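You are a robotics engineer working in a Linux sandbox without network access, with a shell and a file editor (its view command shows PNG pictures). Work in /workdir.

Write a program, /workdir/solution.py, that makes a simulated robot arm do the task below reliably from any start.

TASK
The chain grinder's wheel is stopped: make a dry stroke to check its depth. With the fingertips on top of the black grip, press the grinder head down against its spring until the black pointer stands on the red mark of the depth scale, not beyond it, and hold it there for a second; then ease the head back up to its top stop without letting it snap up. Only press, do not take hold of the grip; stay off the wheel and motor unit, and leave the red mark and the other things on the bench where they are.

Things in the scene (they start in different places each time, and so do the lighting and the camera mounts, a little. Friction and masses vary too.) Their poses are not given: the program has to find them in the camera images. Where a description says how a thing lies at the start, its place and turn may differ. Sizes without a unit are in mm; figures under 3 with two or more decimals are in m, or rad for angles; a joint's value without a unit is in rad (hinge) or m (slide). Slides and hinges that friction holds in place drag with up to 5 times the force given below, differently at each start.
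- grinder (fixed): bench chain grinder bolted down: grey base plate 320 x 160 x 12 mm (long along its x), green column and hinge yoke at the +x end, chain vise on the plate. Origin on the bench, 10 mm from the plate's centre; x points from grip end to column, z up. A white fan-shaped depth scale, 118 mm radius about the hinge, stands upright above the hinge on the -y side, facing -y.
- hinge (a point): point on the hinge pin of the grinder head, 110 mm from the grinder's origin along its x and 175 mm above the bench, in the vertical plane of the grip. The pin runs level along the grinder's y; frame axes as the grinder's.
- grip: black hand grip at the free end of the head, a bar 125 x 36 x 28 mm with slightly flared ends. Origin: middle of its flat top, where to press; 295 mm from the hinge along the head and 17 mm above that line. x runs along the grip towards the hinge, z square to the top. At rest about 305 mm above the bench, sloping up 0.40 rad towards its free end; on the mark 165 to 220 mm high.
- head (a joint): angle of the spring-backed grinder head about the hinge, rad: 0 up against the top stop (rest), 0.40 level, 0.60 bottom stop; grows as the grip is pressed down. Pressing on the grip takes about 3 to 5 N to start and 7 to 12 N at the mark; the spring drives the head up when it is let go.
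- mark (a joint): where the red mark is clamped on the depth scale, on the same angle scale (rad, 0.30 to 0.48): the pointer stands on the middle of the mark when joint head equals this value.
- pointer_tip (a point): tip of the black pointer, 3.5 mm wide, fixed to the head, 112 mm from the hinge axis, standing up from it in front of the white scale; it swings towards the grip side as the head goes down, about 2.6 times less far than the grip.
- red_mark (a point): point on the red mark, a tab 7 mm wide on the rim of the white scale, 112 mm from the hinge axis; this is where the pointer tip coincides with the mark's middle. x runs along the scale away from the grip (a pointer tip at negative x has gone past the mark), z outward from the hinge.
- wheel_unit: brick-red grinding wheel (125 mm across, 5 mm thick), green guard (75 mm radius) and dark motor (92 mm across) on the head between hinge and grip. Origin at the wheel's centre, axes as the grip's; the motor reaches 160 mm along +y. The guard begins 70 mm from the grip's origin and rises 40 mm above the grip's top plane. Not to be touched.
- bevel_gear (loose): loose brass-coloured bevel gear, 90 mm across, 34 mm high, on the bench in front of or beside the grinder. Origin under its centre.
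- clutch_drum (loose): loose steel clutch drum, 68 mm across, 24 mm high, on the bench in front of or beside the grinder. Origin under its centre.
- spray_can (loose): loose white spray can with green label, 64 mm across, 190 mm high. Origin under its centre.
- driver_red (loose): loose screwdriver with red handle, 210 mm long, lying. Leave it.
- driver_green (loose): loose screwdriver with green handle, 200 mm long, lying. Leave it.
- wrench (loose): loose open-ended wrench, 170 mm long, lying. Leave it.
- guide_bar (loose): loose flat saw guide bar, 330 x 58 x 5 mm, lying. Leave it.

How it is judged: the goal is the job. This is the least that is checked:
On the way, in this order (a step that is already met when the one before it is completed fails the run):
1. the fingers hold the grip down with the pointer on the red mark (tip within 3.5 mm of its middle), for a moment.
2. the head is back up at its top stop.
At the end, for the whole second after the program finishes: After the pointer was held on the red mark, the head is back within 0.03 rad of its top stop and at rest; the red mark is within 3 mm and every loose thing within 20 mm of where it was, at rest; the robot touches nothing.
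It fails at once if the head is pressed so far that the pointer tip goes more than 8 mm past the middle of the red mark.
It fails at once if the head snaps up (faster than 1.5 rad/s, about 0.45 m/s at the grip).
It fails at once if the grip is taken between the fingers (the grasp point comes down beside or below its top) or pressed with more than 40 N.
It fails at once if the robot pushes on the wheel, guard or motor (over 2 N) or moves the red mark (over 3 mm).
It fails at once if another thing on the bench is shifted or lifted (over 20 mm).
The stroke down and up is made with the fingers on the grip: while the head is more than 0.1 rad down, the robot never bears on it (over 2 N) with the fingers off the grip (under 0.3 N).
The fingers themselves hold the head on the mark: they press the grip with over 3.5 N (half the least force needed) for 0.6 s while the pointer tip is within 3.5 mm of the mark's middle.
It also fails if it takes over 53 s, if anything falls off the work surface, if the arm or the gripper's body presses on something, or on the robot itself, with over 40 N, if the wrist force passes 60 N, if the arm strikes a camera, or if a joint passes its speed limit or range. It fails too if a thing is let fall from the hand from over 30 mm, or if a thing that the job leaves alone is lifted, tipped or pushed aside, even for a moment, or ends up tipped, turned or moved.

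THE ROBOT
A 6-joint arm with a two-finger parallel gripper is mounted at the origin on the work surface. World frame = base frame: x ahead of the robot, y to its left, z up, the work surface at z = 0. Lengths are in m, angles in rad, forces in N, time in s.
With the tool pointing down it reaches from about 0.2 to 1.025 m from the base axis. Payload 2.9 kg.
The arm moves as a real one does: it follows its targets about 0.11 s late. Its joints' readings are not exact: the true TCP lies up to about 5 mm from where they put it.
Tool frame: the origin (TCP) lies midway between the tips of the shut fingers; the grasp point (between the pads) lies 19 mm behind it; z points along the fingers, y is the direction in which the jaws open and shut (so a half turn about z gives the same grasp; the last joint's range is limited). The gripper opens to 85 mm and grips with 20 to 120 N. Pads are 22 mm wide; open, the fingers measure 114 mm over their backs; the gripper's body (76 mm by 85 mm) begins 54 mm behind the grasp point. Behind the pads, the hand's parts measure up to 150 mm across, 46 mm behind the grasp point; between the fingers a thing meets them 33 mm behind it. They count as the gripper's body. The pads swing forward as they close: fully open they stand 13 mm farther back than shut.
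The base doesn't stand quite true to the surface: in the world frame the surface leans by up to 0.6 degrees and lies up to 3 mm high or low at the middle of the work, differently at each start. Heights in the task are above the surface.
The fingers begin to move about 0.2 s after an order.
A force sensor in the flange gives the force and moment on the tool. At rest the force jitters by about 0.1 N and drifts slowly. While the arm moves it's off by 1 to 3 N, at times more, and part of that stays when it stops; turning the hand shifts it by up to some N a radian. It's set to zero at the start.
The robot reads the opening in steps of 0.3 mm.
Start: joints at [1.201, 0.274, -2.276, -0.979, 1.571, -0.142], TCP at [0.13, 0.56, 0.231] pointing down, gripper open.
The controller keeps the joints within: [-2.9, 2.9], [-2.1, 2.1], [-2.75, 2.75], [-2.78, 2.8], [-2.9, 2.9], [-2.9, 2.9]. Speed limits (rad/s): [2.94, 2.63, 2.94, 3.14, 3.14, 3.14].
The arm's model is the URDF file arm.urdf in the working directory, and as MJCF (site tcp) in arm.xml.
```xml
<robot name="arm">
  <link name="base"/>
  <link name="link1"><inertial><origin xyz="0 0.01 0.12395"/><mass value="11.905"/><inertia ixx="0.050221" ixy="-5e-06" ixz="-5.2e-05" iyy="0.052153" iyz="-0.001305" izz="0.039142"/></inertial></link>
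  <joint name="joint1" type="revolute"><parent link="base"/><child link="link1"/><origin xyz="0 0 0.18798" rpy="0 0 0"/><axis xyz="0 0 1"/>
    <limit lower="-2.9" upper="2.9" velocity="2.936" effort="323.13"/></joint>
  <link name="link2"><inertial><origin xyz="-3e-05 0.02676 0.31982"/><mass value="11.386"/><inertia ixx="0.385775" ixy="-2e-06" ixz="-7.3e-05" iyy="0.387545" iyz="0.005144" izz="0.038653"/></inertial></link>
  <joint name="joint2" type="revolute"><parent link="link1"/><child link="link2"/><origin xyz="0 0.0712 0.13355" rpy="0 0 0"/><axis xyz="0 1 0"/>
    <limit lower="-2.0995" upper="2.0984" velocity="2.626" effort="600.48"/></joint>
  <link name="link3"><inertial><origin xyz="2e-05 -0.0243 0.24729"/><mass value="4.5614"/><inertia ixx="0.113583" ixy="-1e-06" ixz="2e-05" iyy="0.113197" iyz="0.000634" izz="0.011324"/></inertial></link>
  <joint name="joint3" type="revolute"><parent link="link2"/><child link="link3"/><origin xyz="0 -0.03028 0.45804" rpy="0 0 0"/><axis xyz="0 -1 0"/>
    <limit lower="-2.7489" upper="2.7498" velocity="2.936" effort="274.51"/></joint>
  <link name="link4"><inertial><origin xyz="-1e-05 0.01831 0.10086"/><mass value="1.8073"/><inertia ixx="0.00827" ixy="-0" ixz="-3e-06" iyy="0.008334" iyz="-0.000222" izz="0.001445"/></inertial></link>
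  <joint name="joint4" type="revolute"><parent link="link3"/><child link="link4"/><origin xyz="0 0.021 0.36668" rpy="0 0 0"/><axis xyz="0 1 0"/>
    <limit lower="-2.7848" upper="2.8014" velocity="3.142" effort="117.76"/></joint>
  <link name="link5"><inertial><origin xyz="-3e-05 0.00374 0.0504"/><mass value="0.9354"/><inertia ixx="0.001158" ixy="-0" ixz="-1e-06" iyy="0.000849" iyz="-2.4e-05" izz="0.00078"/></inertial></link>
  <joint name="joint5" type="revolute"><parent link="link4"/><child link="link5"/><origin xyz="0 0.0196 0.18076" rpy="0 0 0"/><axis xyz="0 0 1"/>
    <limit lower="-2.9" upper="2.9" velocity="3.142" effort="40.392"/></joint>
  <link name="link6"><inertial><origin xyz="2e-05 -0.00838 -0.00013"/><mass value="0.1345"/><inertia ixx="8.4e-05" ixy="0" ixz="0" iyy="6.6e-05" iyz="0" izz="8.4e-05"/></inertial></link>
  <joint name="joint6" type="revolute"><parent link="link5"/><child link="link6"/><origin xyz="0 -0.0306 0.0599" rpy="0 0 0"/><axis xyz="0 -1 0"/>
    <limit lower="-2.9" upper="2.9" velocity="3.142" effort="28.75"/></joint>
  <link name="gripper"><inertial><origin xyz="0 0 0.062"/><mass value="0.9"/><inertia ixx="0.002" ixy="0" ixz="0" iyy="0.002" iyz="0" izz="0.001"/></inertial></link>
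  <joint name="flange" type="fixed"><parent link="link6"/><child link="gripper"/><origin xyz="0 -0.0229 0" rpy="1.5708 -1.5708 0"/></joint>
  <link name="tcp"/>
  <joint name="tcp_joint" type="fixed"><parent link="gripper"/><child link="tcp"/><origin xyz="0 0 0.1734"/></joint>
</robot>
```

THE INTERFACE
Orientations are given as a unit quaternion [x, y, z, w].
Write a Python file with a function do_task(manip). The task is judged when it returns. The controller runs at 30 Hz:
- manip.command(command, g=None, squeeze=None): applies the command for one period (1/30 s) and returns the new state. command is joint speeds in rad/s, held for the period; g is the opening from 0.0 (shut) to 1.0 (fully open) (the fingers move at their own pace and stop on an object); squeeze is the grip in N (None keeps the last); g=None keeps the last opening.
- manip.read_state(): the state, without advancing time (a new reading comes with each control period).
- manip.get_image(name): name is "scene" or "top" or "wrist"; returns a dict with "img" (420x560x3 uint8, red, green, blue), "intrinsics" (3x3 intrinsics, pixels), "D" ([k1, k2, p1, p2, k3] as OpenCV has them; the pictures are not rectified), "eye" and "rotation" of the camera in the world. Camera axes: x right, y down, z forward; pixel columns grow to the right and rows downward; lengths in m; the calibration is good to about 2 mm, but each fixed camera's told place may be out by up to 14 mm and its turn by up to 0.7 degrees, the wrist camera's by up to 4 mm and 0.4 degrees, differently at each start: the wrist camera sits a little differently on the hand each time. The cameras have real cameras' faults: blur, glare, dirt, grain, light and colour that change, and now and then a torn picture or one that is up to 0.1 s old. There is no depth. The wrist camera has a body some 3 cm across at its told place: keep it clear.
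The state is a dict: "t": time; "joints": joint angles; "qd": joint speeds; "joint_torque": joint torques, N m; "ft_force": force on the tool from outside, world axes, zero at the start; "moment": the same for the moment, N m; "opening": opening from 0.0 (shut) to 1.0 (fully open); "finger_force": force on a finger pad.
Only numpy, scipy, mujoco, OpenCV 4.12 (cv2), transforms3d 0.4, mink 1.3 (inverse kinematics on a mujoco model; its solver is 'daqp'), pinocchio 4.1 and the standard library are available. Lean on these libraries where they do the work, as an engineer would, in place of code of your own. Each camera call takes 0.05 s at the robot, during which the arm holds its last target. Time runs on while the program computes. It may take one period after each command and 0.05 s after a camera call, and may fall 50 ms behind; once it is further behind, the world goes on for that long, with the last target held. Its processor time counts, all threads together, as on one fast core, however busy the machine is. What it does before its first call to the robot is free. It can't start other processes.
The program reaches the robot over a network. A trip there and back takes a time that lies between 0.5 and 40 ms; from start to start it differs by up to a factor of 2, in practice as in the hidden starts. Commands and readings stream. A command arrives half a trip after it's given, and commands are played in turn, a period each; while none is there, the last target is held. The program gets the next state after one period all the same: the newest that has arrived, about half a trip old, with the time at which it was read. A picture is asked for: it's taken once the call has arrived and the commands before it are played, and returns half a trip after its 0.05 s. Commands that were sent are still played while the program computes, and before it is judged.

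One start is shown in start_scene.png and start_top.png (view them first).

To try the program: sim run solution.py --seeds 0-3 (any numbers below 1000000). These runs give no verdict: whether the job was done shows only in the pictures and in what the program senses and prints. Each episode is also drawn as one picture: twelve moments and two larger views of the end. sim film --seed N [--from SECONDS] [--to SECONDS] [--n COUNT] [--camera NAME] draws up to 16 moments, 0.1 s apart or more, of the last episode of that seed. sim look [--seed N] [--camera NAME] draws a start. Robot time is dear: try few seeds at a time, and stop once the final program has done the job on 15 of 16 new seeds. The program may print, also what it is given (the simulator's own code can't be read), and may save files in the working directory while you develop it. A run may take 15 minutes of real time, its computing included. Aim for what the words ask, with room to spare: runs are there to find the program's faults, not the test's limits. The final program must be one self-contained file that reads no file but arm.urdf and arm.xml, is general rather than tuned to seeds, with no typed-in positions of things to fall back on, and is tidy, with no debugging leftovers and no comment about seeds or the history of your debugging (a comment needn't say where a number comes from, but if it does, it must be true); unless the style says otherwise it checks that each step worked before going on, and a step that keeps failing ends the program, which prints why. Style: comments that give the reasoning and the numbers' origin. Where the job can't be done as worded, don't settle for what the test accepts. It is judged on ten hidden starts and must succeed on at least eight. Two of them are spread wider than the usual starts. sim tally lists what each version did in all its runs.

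```bash
cd /workdir; ls -la; cat arm.xml; sim --help; nproc
```

View /workdir/start_scene.png

View /workdir/start_top.png

```text
total 664
drwxr-xr-x  3 agent agent   4096 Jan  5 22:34 .
drwxr-xr-x 23 root  root    4096 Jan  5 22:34 ..
-rw-r--r--  1 agent agent   3059 Jan  1  1970 arm.urdf
-rw-r--r--  1 agent agent   2091 Jan  1  1970 arm.xml
drwxr-xr-x  2 agent agent   4096 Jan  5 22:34 pics
-rw-r--r--  1 agent agent 297428 Jan  1  1970 start_scene.png
-rw-r--r--  1 agent agent 358359 Jan  1  1970 start_top.png
<mujoco model="arm">
  <compiler angle="radian" eulerseq="XYZ"/>
  <worldbody>
    <body name="link1" pos="0 0 0.18798" euler="0 0 0">
      <joint name="joint1" axis="0 0 1" range="-2.9 2.9" armature="12.3"/>
      <inertial pos="0 0.01 0.12395" mass="11.905" fullinertia="0.050221 0.052153 0.039142 -5e-06 -5.2e-05 -0.001305"/>
      <body name="link2" pos="0 0.0712 0.13355" euler="0 0 0">
        <joint name="joint2" axis="0 1 0" range="-2.0995 2.0984" armature="34"/>
        <inertial pos="-3e-05 0.02676 0.31982" mass="11.386" fullinertia="0.385775 0.387545 0.038653 -2e-06 -7.3e-05 0.005144"/>
        <body name="link3" pos="0 -0.03028 0.45804" euler="0 0 0">
          <joint name="joint3" axis="0 -1 0" range="-2.7489 2.7498" armature="11.1"/>
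          <inertial pos="2e-05 -0.0243 0.24729" mass="4.5614" fullinertia="0.113583 0.113197 0.011324 -1e-06 2e-05 0.000634"/>
          <body name="link4" pos="0 0.021 0.36668" euler="0 0 0">
            <joint name="joint4" axis="0 1 0" range="-2.7848 2.8014" armature="1.05"/>
            <inertial pos="-1e-05 0.01831 0.10086" mass="1.8073" fullinertia="0.00827 0.008334 0.001445 -0 -3e-06 -0.000222"/>
            <body name="link5" pos="0 0.0196 0.18076" euler="0 0 0">
              <joint name="joint5" axis="0 0 1" range="-2.9 2.9" armature="0.332"/>
              <inertial pos="-3e-05 0.00374 0.0504" mass="0.9354" fullinertia="0.001158 0.000849 0.00078 -0 -1e-06 -2.4e-05"/>
              <body name="link6" pos="0 -0.0306 0.0599" euler="0 0 0">
                <joint name="joint6" axis="0 -1 0" range="-2.9 2.9" armature="0.194"/>
                <inertial pos="2e-05 -0.00838 -0.00013" mass="0.1345" fullinertia="8.4e-05 6.6e-05 8.4e-05 0 0 0"/>
                <body name="gripper" pos="0 -0.0229 0" euler="1.5708 -1.5708 0">
                  <inertial pos="0 0 0.062" mass="0.9" diaginertia="0.002 0.002 0.001"/>
                  <site name="tcp" pos="0 0 0.1734"/>
                </body>
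              </body>
            </body>
          </body>
        </body>
      </body>
    </body>
  </worldbody>
</mujoco>usage: sim [-h] {run,look,film,tally} ...

positional arguments:
  {run,look,film,tally}

options:
  -h, --help            show this help message and exit
4
```

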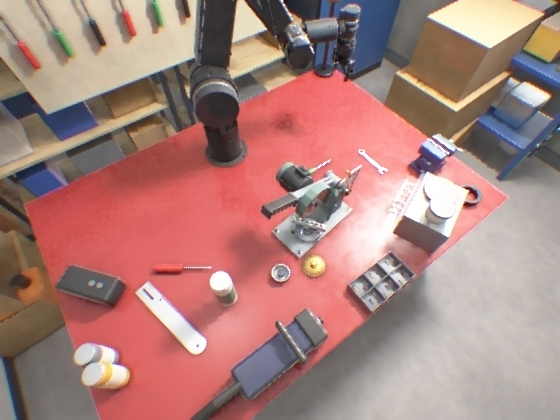

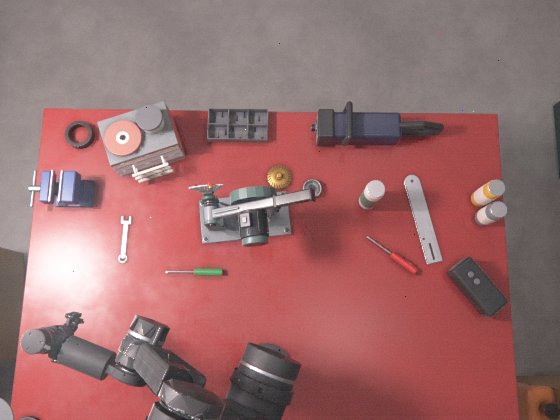

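```bash
cd /workdir; sim look --help; sim run --help; sim film --help; for s in 1 2 3 4 5 6; do sim look --seed $s --camera top; sim look --seed $s --camera scene; done; ls pics
```

```text
usage: sim look [-h] [--seed SEED] [--camera CAMERA]

options:
  -h, --help       show this help message and exit
  --seed SEED
  --camera CAMERA
usage: sim run [-h] [--seeds SEEDS] [--film] program

positional arguments:
  program

options:
  -h, --help     show this help message and exit
  --seeds SEEDS
  --film
usage: sim film [-h] [--seed SEED] [--from START] [--to STOP] [--n N]
                [--camera CAMERA]

options:
  -h, --help       show this help message and exit
  --seed SEED
  --from START
  --to STOP
  --n N
  --camera CAMERA
picture: /workdir/pics/look_1.png
picture: /workdir/pics/look_2.png
picture: /workdir/pics/look_3.png
picture: /workdir/pics/look_4.png
picture: /workdir/pics/look_5.png
picture: /workdir/pics/look_6.png
picture: /workdir/pics/look_7.png
picture: /workdir/pics/look_8.png
picture: /workdir/pics/look_9.png
picture: /workdir/pics/look_10.png
picture: /workdir/pics/look_11.png
picture: /workdir/pics/look_12.png
look_1.png
look_10.png
look_11.png
look_12.png
look_2.png
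look_3.png
look_4.png
look_5.png
look_6.png
look_7.png
look_8.png
look_9.png
```

```bash
cd /workdir; cat > mont.py <<'E'
import sys,cv2,numpy as np
out,cols=sys.argv[1],int(sys.argv[2])
ims=[cv2.imread(f) for f in sys.argv[3:]]
h=max(i.shape[0] for i in ims);w=max(i.shape[1] for i in ims)
ims=[cv2.copyMakeBorder(i,0,h-i.shape[0],0,w-i.shape[1],0) for i in ims]
while len(ims)%cols: ims.append(ims[0]*0)
cv2.imwrite(out,np.vstack([np.hstack(ims[i:i+cols]) for i in range(0,len(ims),cols)]))
E
python3 mont.py m1.png 3 pics/look_{1,3,5,7,9,11}.png;python3 mont.py m2.png 3 pics/look_{2,4,6,8,10,12}.png; sim look --seed 1 --camera wrist; file pics/*
```

View /workdir/m1.png

View /workdir/m2.png

View /workdir/pics/look_13.png

```text
picture: /workdir/pics/look_13.png
bash: file: command not found
```

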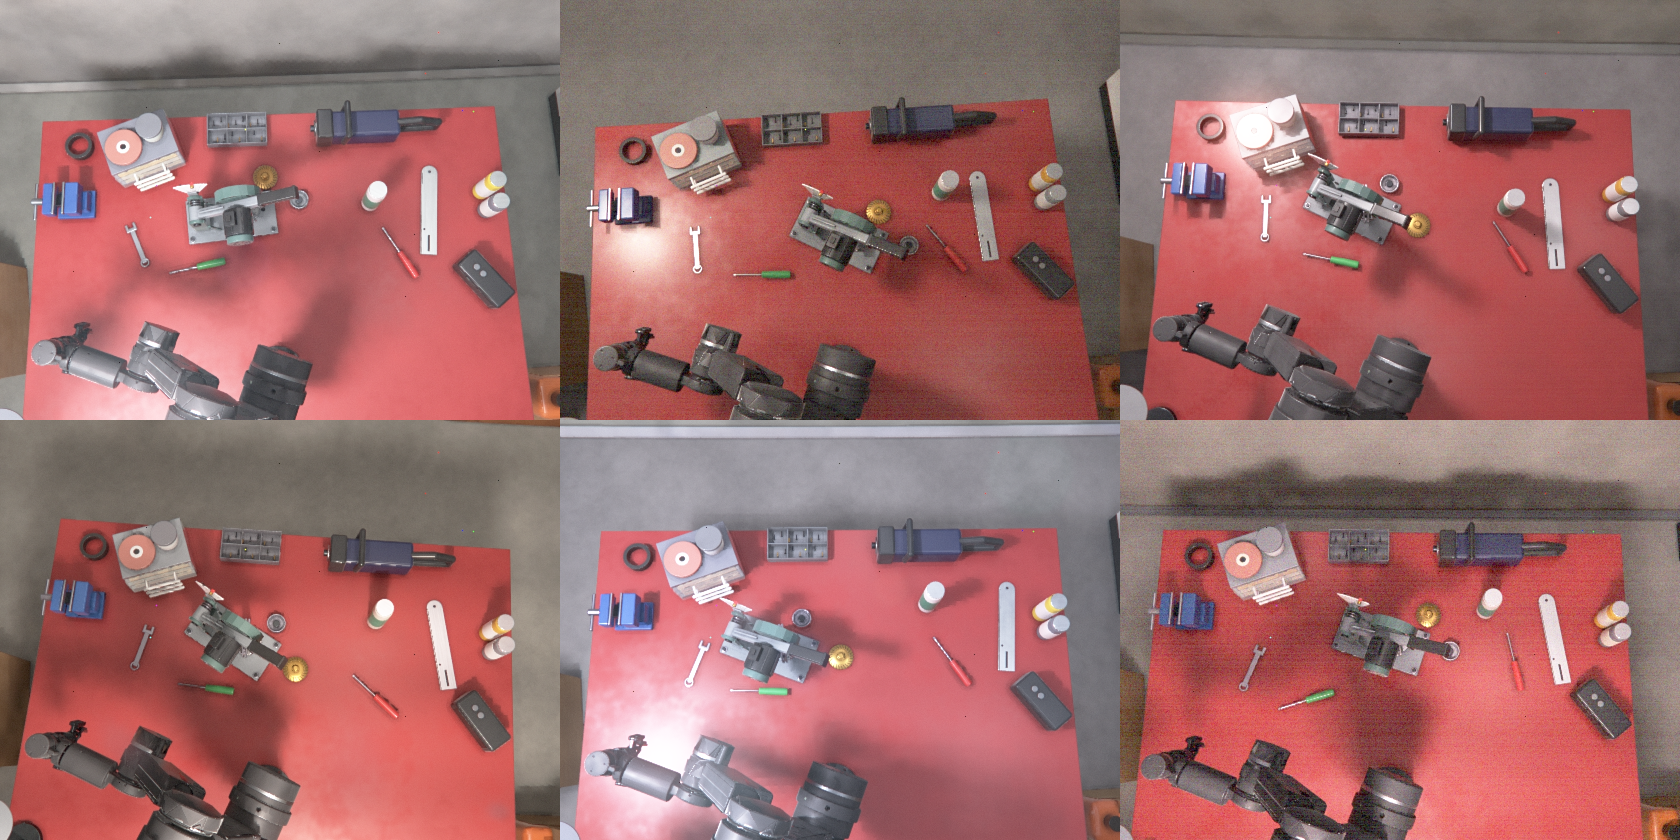

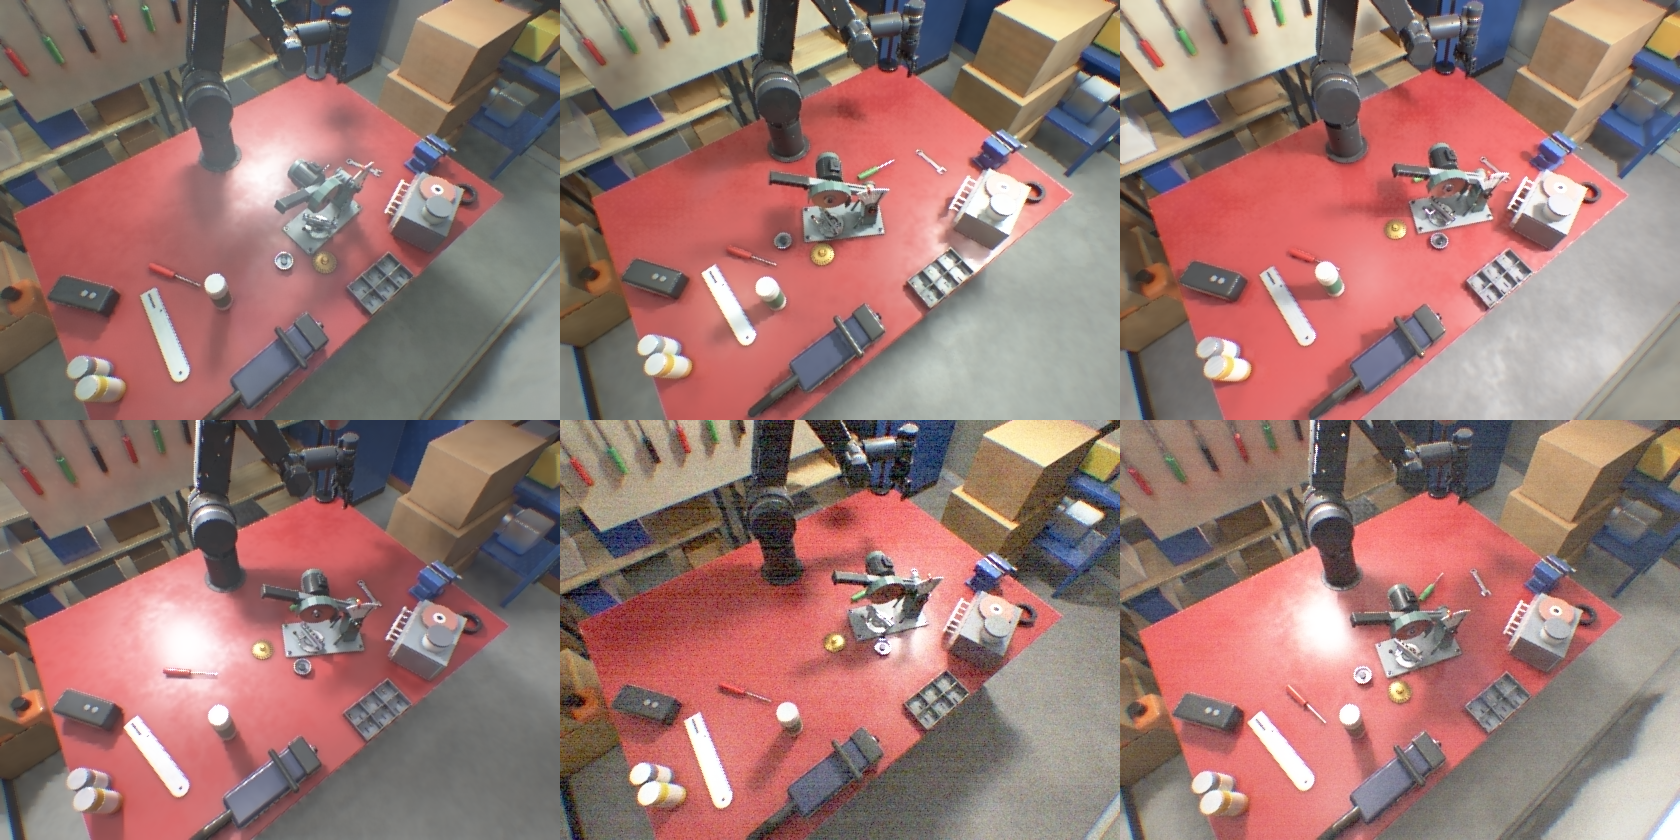

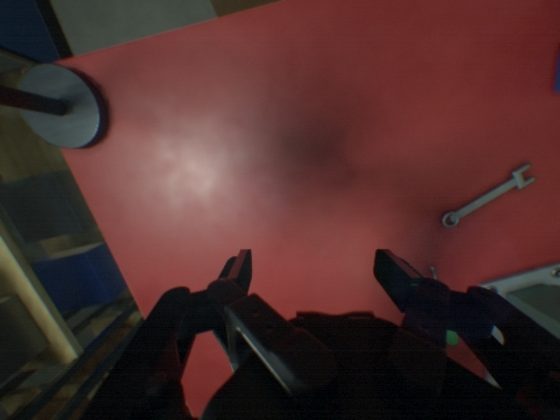

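```bash
cd /workdir; mkdir -p data; cat > probe0.py <<'E'
import numpy as np, mujoco, pickle, time
def do_task(manip):
    np.set_printoptions(precision=4,suppress=True)
    m=mujoco.MjModel.from_xml_path('arm.xml');d=mujoco.MjData(m)
    s=manip.read_state();print(s)
    d.qpos[:]=s['joints'];mujoco.mj_kinematics(m,d)
    p=d.site_xpos[0];R=d.site_xmat[0].reshape(3,3);print(p,R)
    out={}
    for n in ['scene','top','wrist']:
        im=manip.get_image(n);out[n]=im
        print(n,{k:v for k,v in im.items() if k!='img'})
    from scipy.spatial.transform import Rotation as Ro
    r=np.array(im['rotation']); Rc=Ro.from_quat(r).as_matrix() if r.size==4 else r
    print(R.T@(im['eye']-p),R.T@Rc)
    pickle.dump(out,open('data/p0_%d.pkl'%(time.time()*1000),'wb'))
E
sim run probe0.py --seeds 1-2; ls data
```

```text
seed 1: ran (1.45 s)
  peaks (forces smoothed over 0.04 s; joint_speed as a share of its limit): {'wrist_N': 0.02, 'joint_speed': 0.0}
  printed:
    {'t': 0.0, 'joints': array([ 1.2007,  0.2743, -2.2762, -0.9785,  1.5708, -0.1423]), 'qd': array([-0.0004,  0.0003, -0.0012, -0.0003,  0.0019,  0.0013]), 'joint_torque': array([ -0.3531, -39.7688,  20.1596,  -8.5893,   0.0075,   0.0138]), 'ft_force': array([0., 0., 0.]), 'moment': array([0.0076, 0.0051, 0.0029]), 'finger_force': 0.0, 'opening': 0.9990163934426229}
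    [0.1297 0.5598 0.2308] [[ 0.2258  0.9742 -0.0004]
     [ 0.9742 -0.2258 -0.0011]
     [-0.0012 -0.0002 -1.    ]]
    scene {'intrinsics': array([[305.0833,   0.    , 279.7917],
           [  0.    , 305.0833, 209.7917],
           [  0.    ,   0.    ,   1.    ]]), 'D': array([0., 0., 0., 0., 0.]), 'eye': array([ 0.9697, -0.3978,  1.0674]), 'rotation': array([ 0.8607,  0.4214, -0.1238, -0.2576])}
    top {'intrinsics': array([[529.725 ,   0.    , 286.9375],
           [  0.    , 529.725 , 214.3125],
           [  0.    ,   0.    ,   1.    ]]), 'D': array([0.0334, 0.    , 0.    , 0.    , 0.    ]), 'eye': array([ 0.1728, -0.0426,  1.8765]), 'rotation': array([-0.6911,  0.7161, -0.0655,  0.0728])}
    wrist {'intrinsics': array([[204.4507,   0.    , 283.2572],
           [  0.    , 204.001 , 213.4094],
           [  0.    ,   0.    ,   1.    ]]), 'D': array([0., 0., 0., 0., 0.]), 'eye': array([0.1224, 0.6325, 0.3735]), 'rotation': array([ 0.984 , -0.1127, -0.0156,  0.137 ])}
    [ 0.069  -0.0236 -0.1428] [[-0.0002 -0.9623 -0.272 ]
     [ 1.     -0.0002  0.0002]
     [-0.0003 -0.272   0.9623]]
seed 2: ran (1.45 s)
  peaks (forces smoothed over 0.04 s; joint_speed as a share of its limit): {'wrist_N': 0.03, 'joint_speed': 0.0}
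  printed:
    {'t': 0.0, 'joints': array([ 1.2007,  0.2743, -2.2762, -0.9785,  1.5708, -0.1423]), 'qd': array([-0.0006, -0.0007,  0.0012,  0.001 ,  0.001 , -0.0015]), 'joint_torque': array([  0.0801, -50.4617,  27.5328,  -8.5783,  -0.0011,  -0.0105]), 'ft_force': array([0., 0., 0.]), 'moment': array([-0.0001,  0.0011,  0.0008]), 'finger_force': 0.0, 'opening': 0.9990163934426229}
    [0.1297 0.5598 0.2308] [[ 0.2258  0.9742 -0.0004]
     [ 0.9742 -0.2258 -0.0011]
     [-0.0012 -0.0002 -1.    ]]
    scene {'intrinsics': array([[305.0833,   0.    , 279.7917],
           [  0.    , 305.0833, 209.7917],
           [  0.    ,   0.    ,   1.    ]]), 'D': array([0., 0., 0., 0., 0.]), 'eye': array([ 0.9694, -0.3743,  1.093 ]), 'rotation': array([ 0.8552,  0.4429, -0.1233, -0.2392])}
    top {'intrinsics': array([[529.725 ,   0.    , 286.9375],
           [  0.    , 529.725 , 214.3125],
           [  0.    ,   0.    ,   1.    ]]), 'D': array([0.0334, 0.    , 0.    , 0.    , 0.    ]), 'eye': array([ 0.1724, -0.0436,  1.8869]), 'rotation': array([-0.6777,  0.728 , -0.0735,  0.0731])}
    wrist {'intrinsics': array([[204.4507,   0.    , 283.2572],
           [  0.    , 204.001 , 213.4094],
           [  0.    ,   0.    ,   1.    ]]), 'D': array([0., 0., 0., 0., 0.]), 'eye': array([0.1224, 0.6325, 0.3735]), 'rotation': array([ 0.984 , -0.1127, -0.0156,  0.137 ])}
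    [ 0.069  -0.0236 -0.1428] [[-0.0002 -0.9623 -0.272 ]
     [ 1.     -0.0002  0.0002]
     [-0.0003 -0.272   0.9623]]
2 run
p0_1799188551289.pkl
p0_1799188551472.pkl
```

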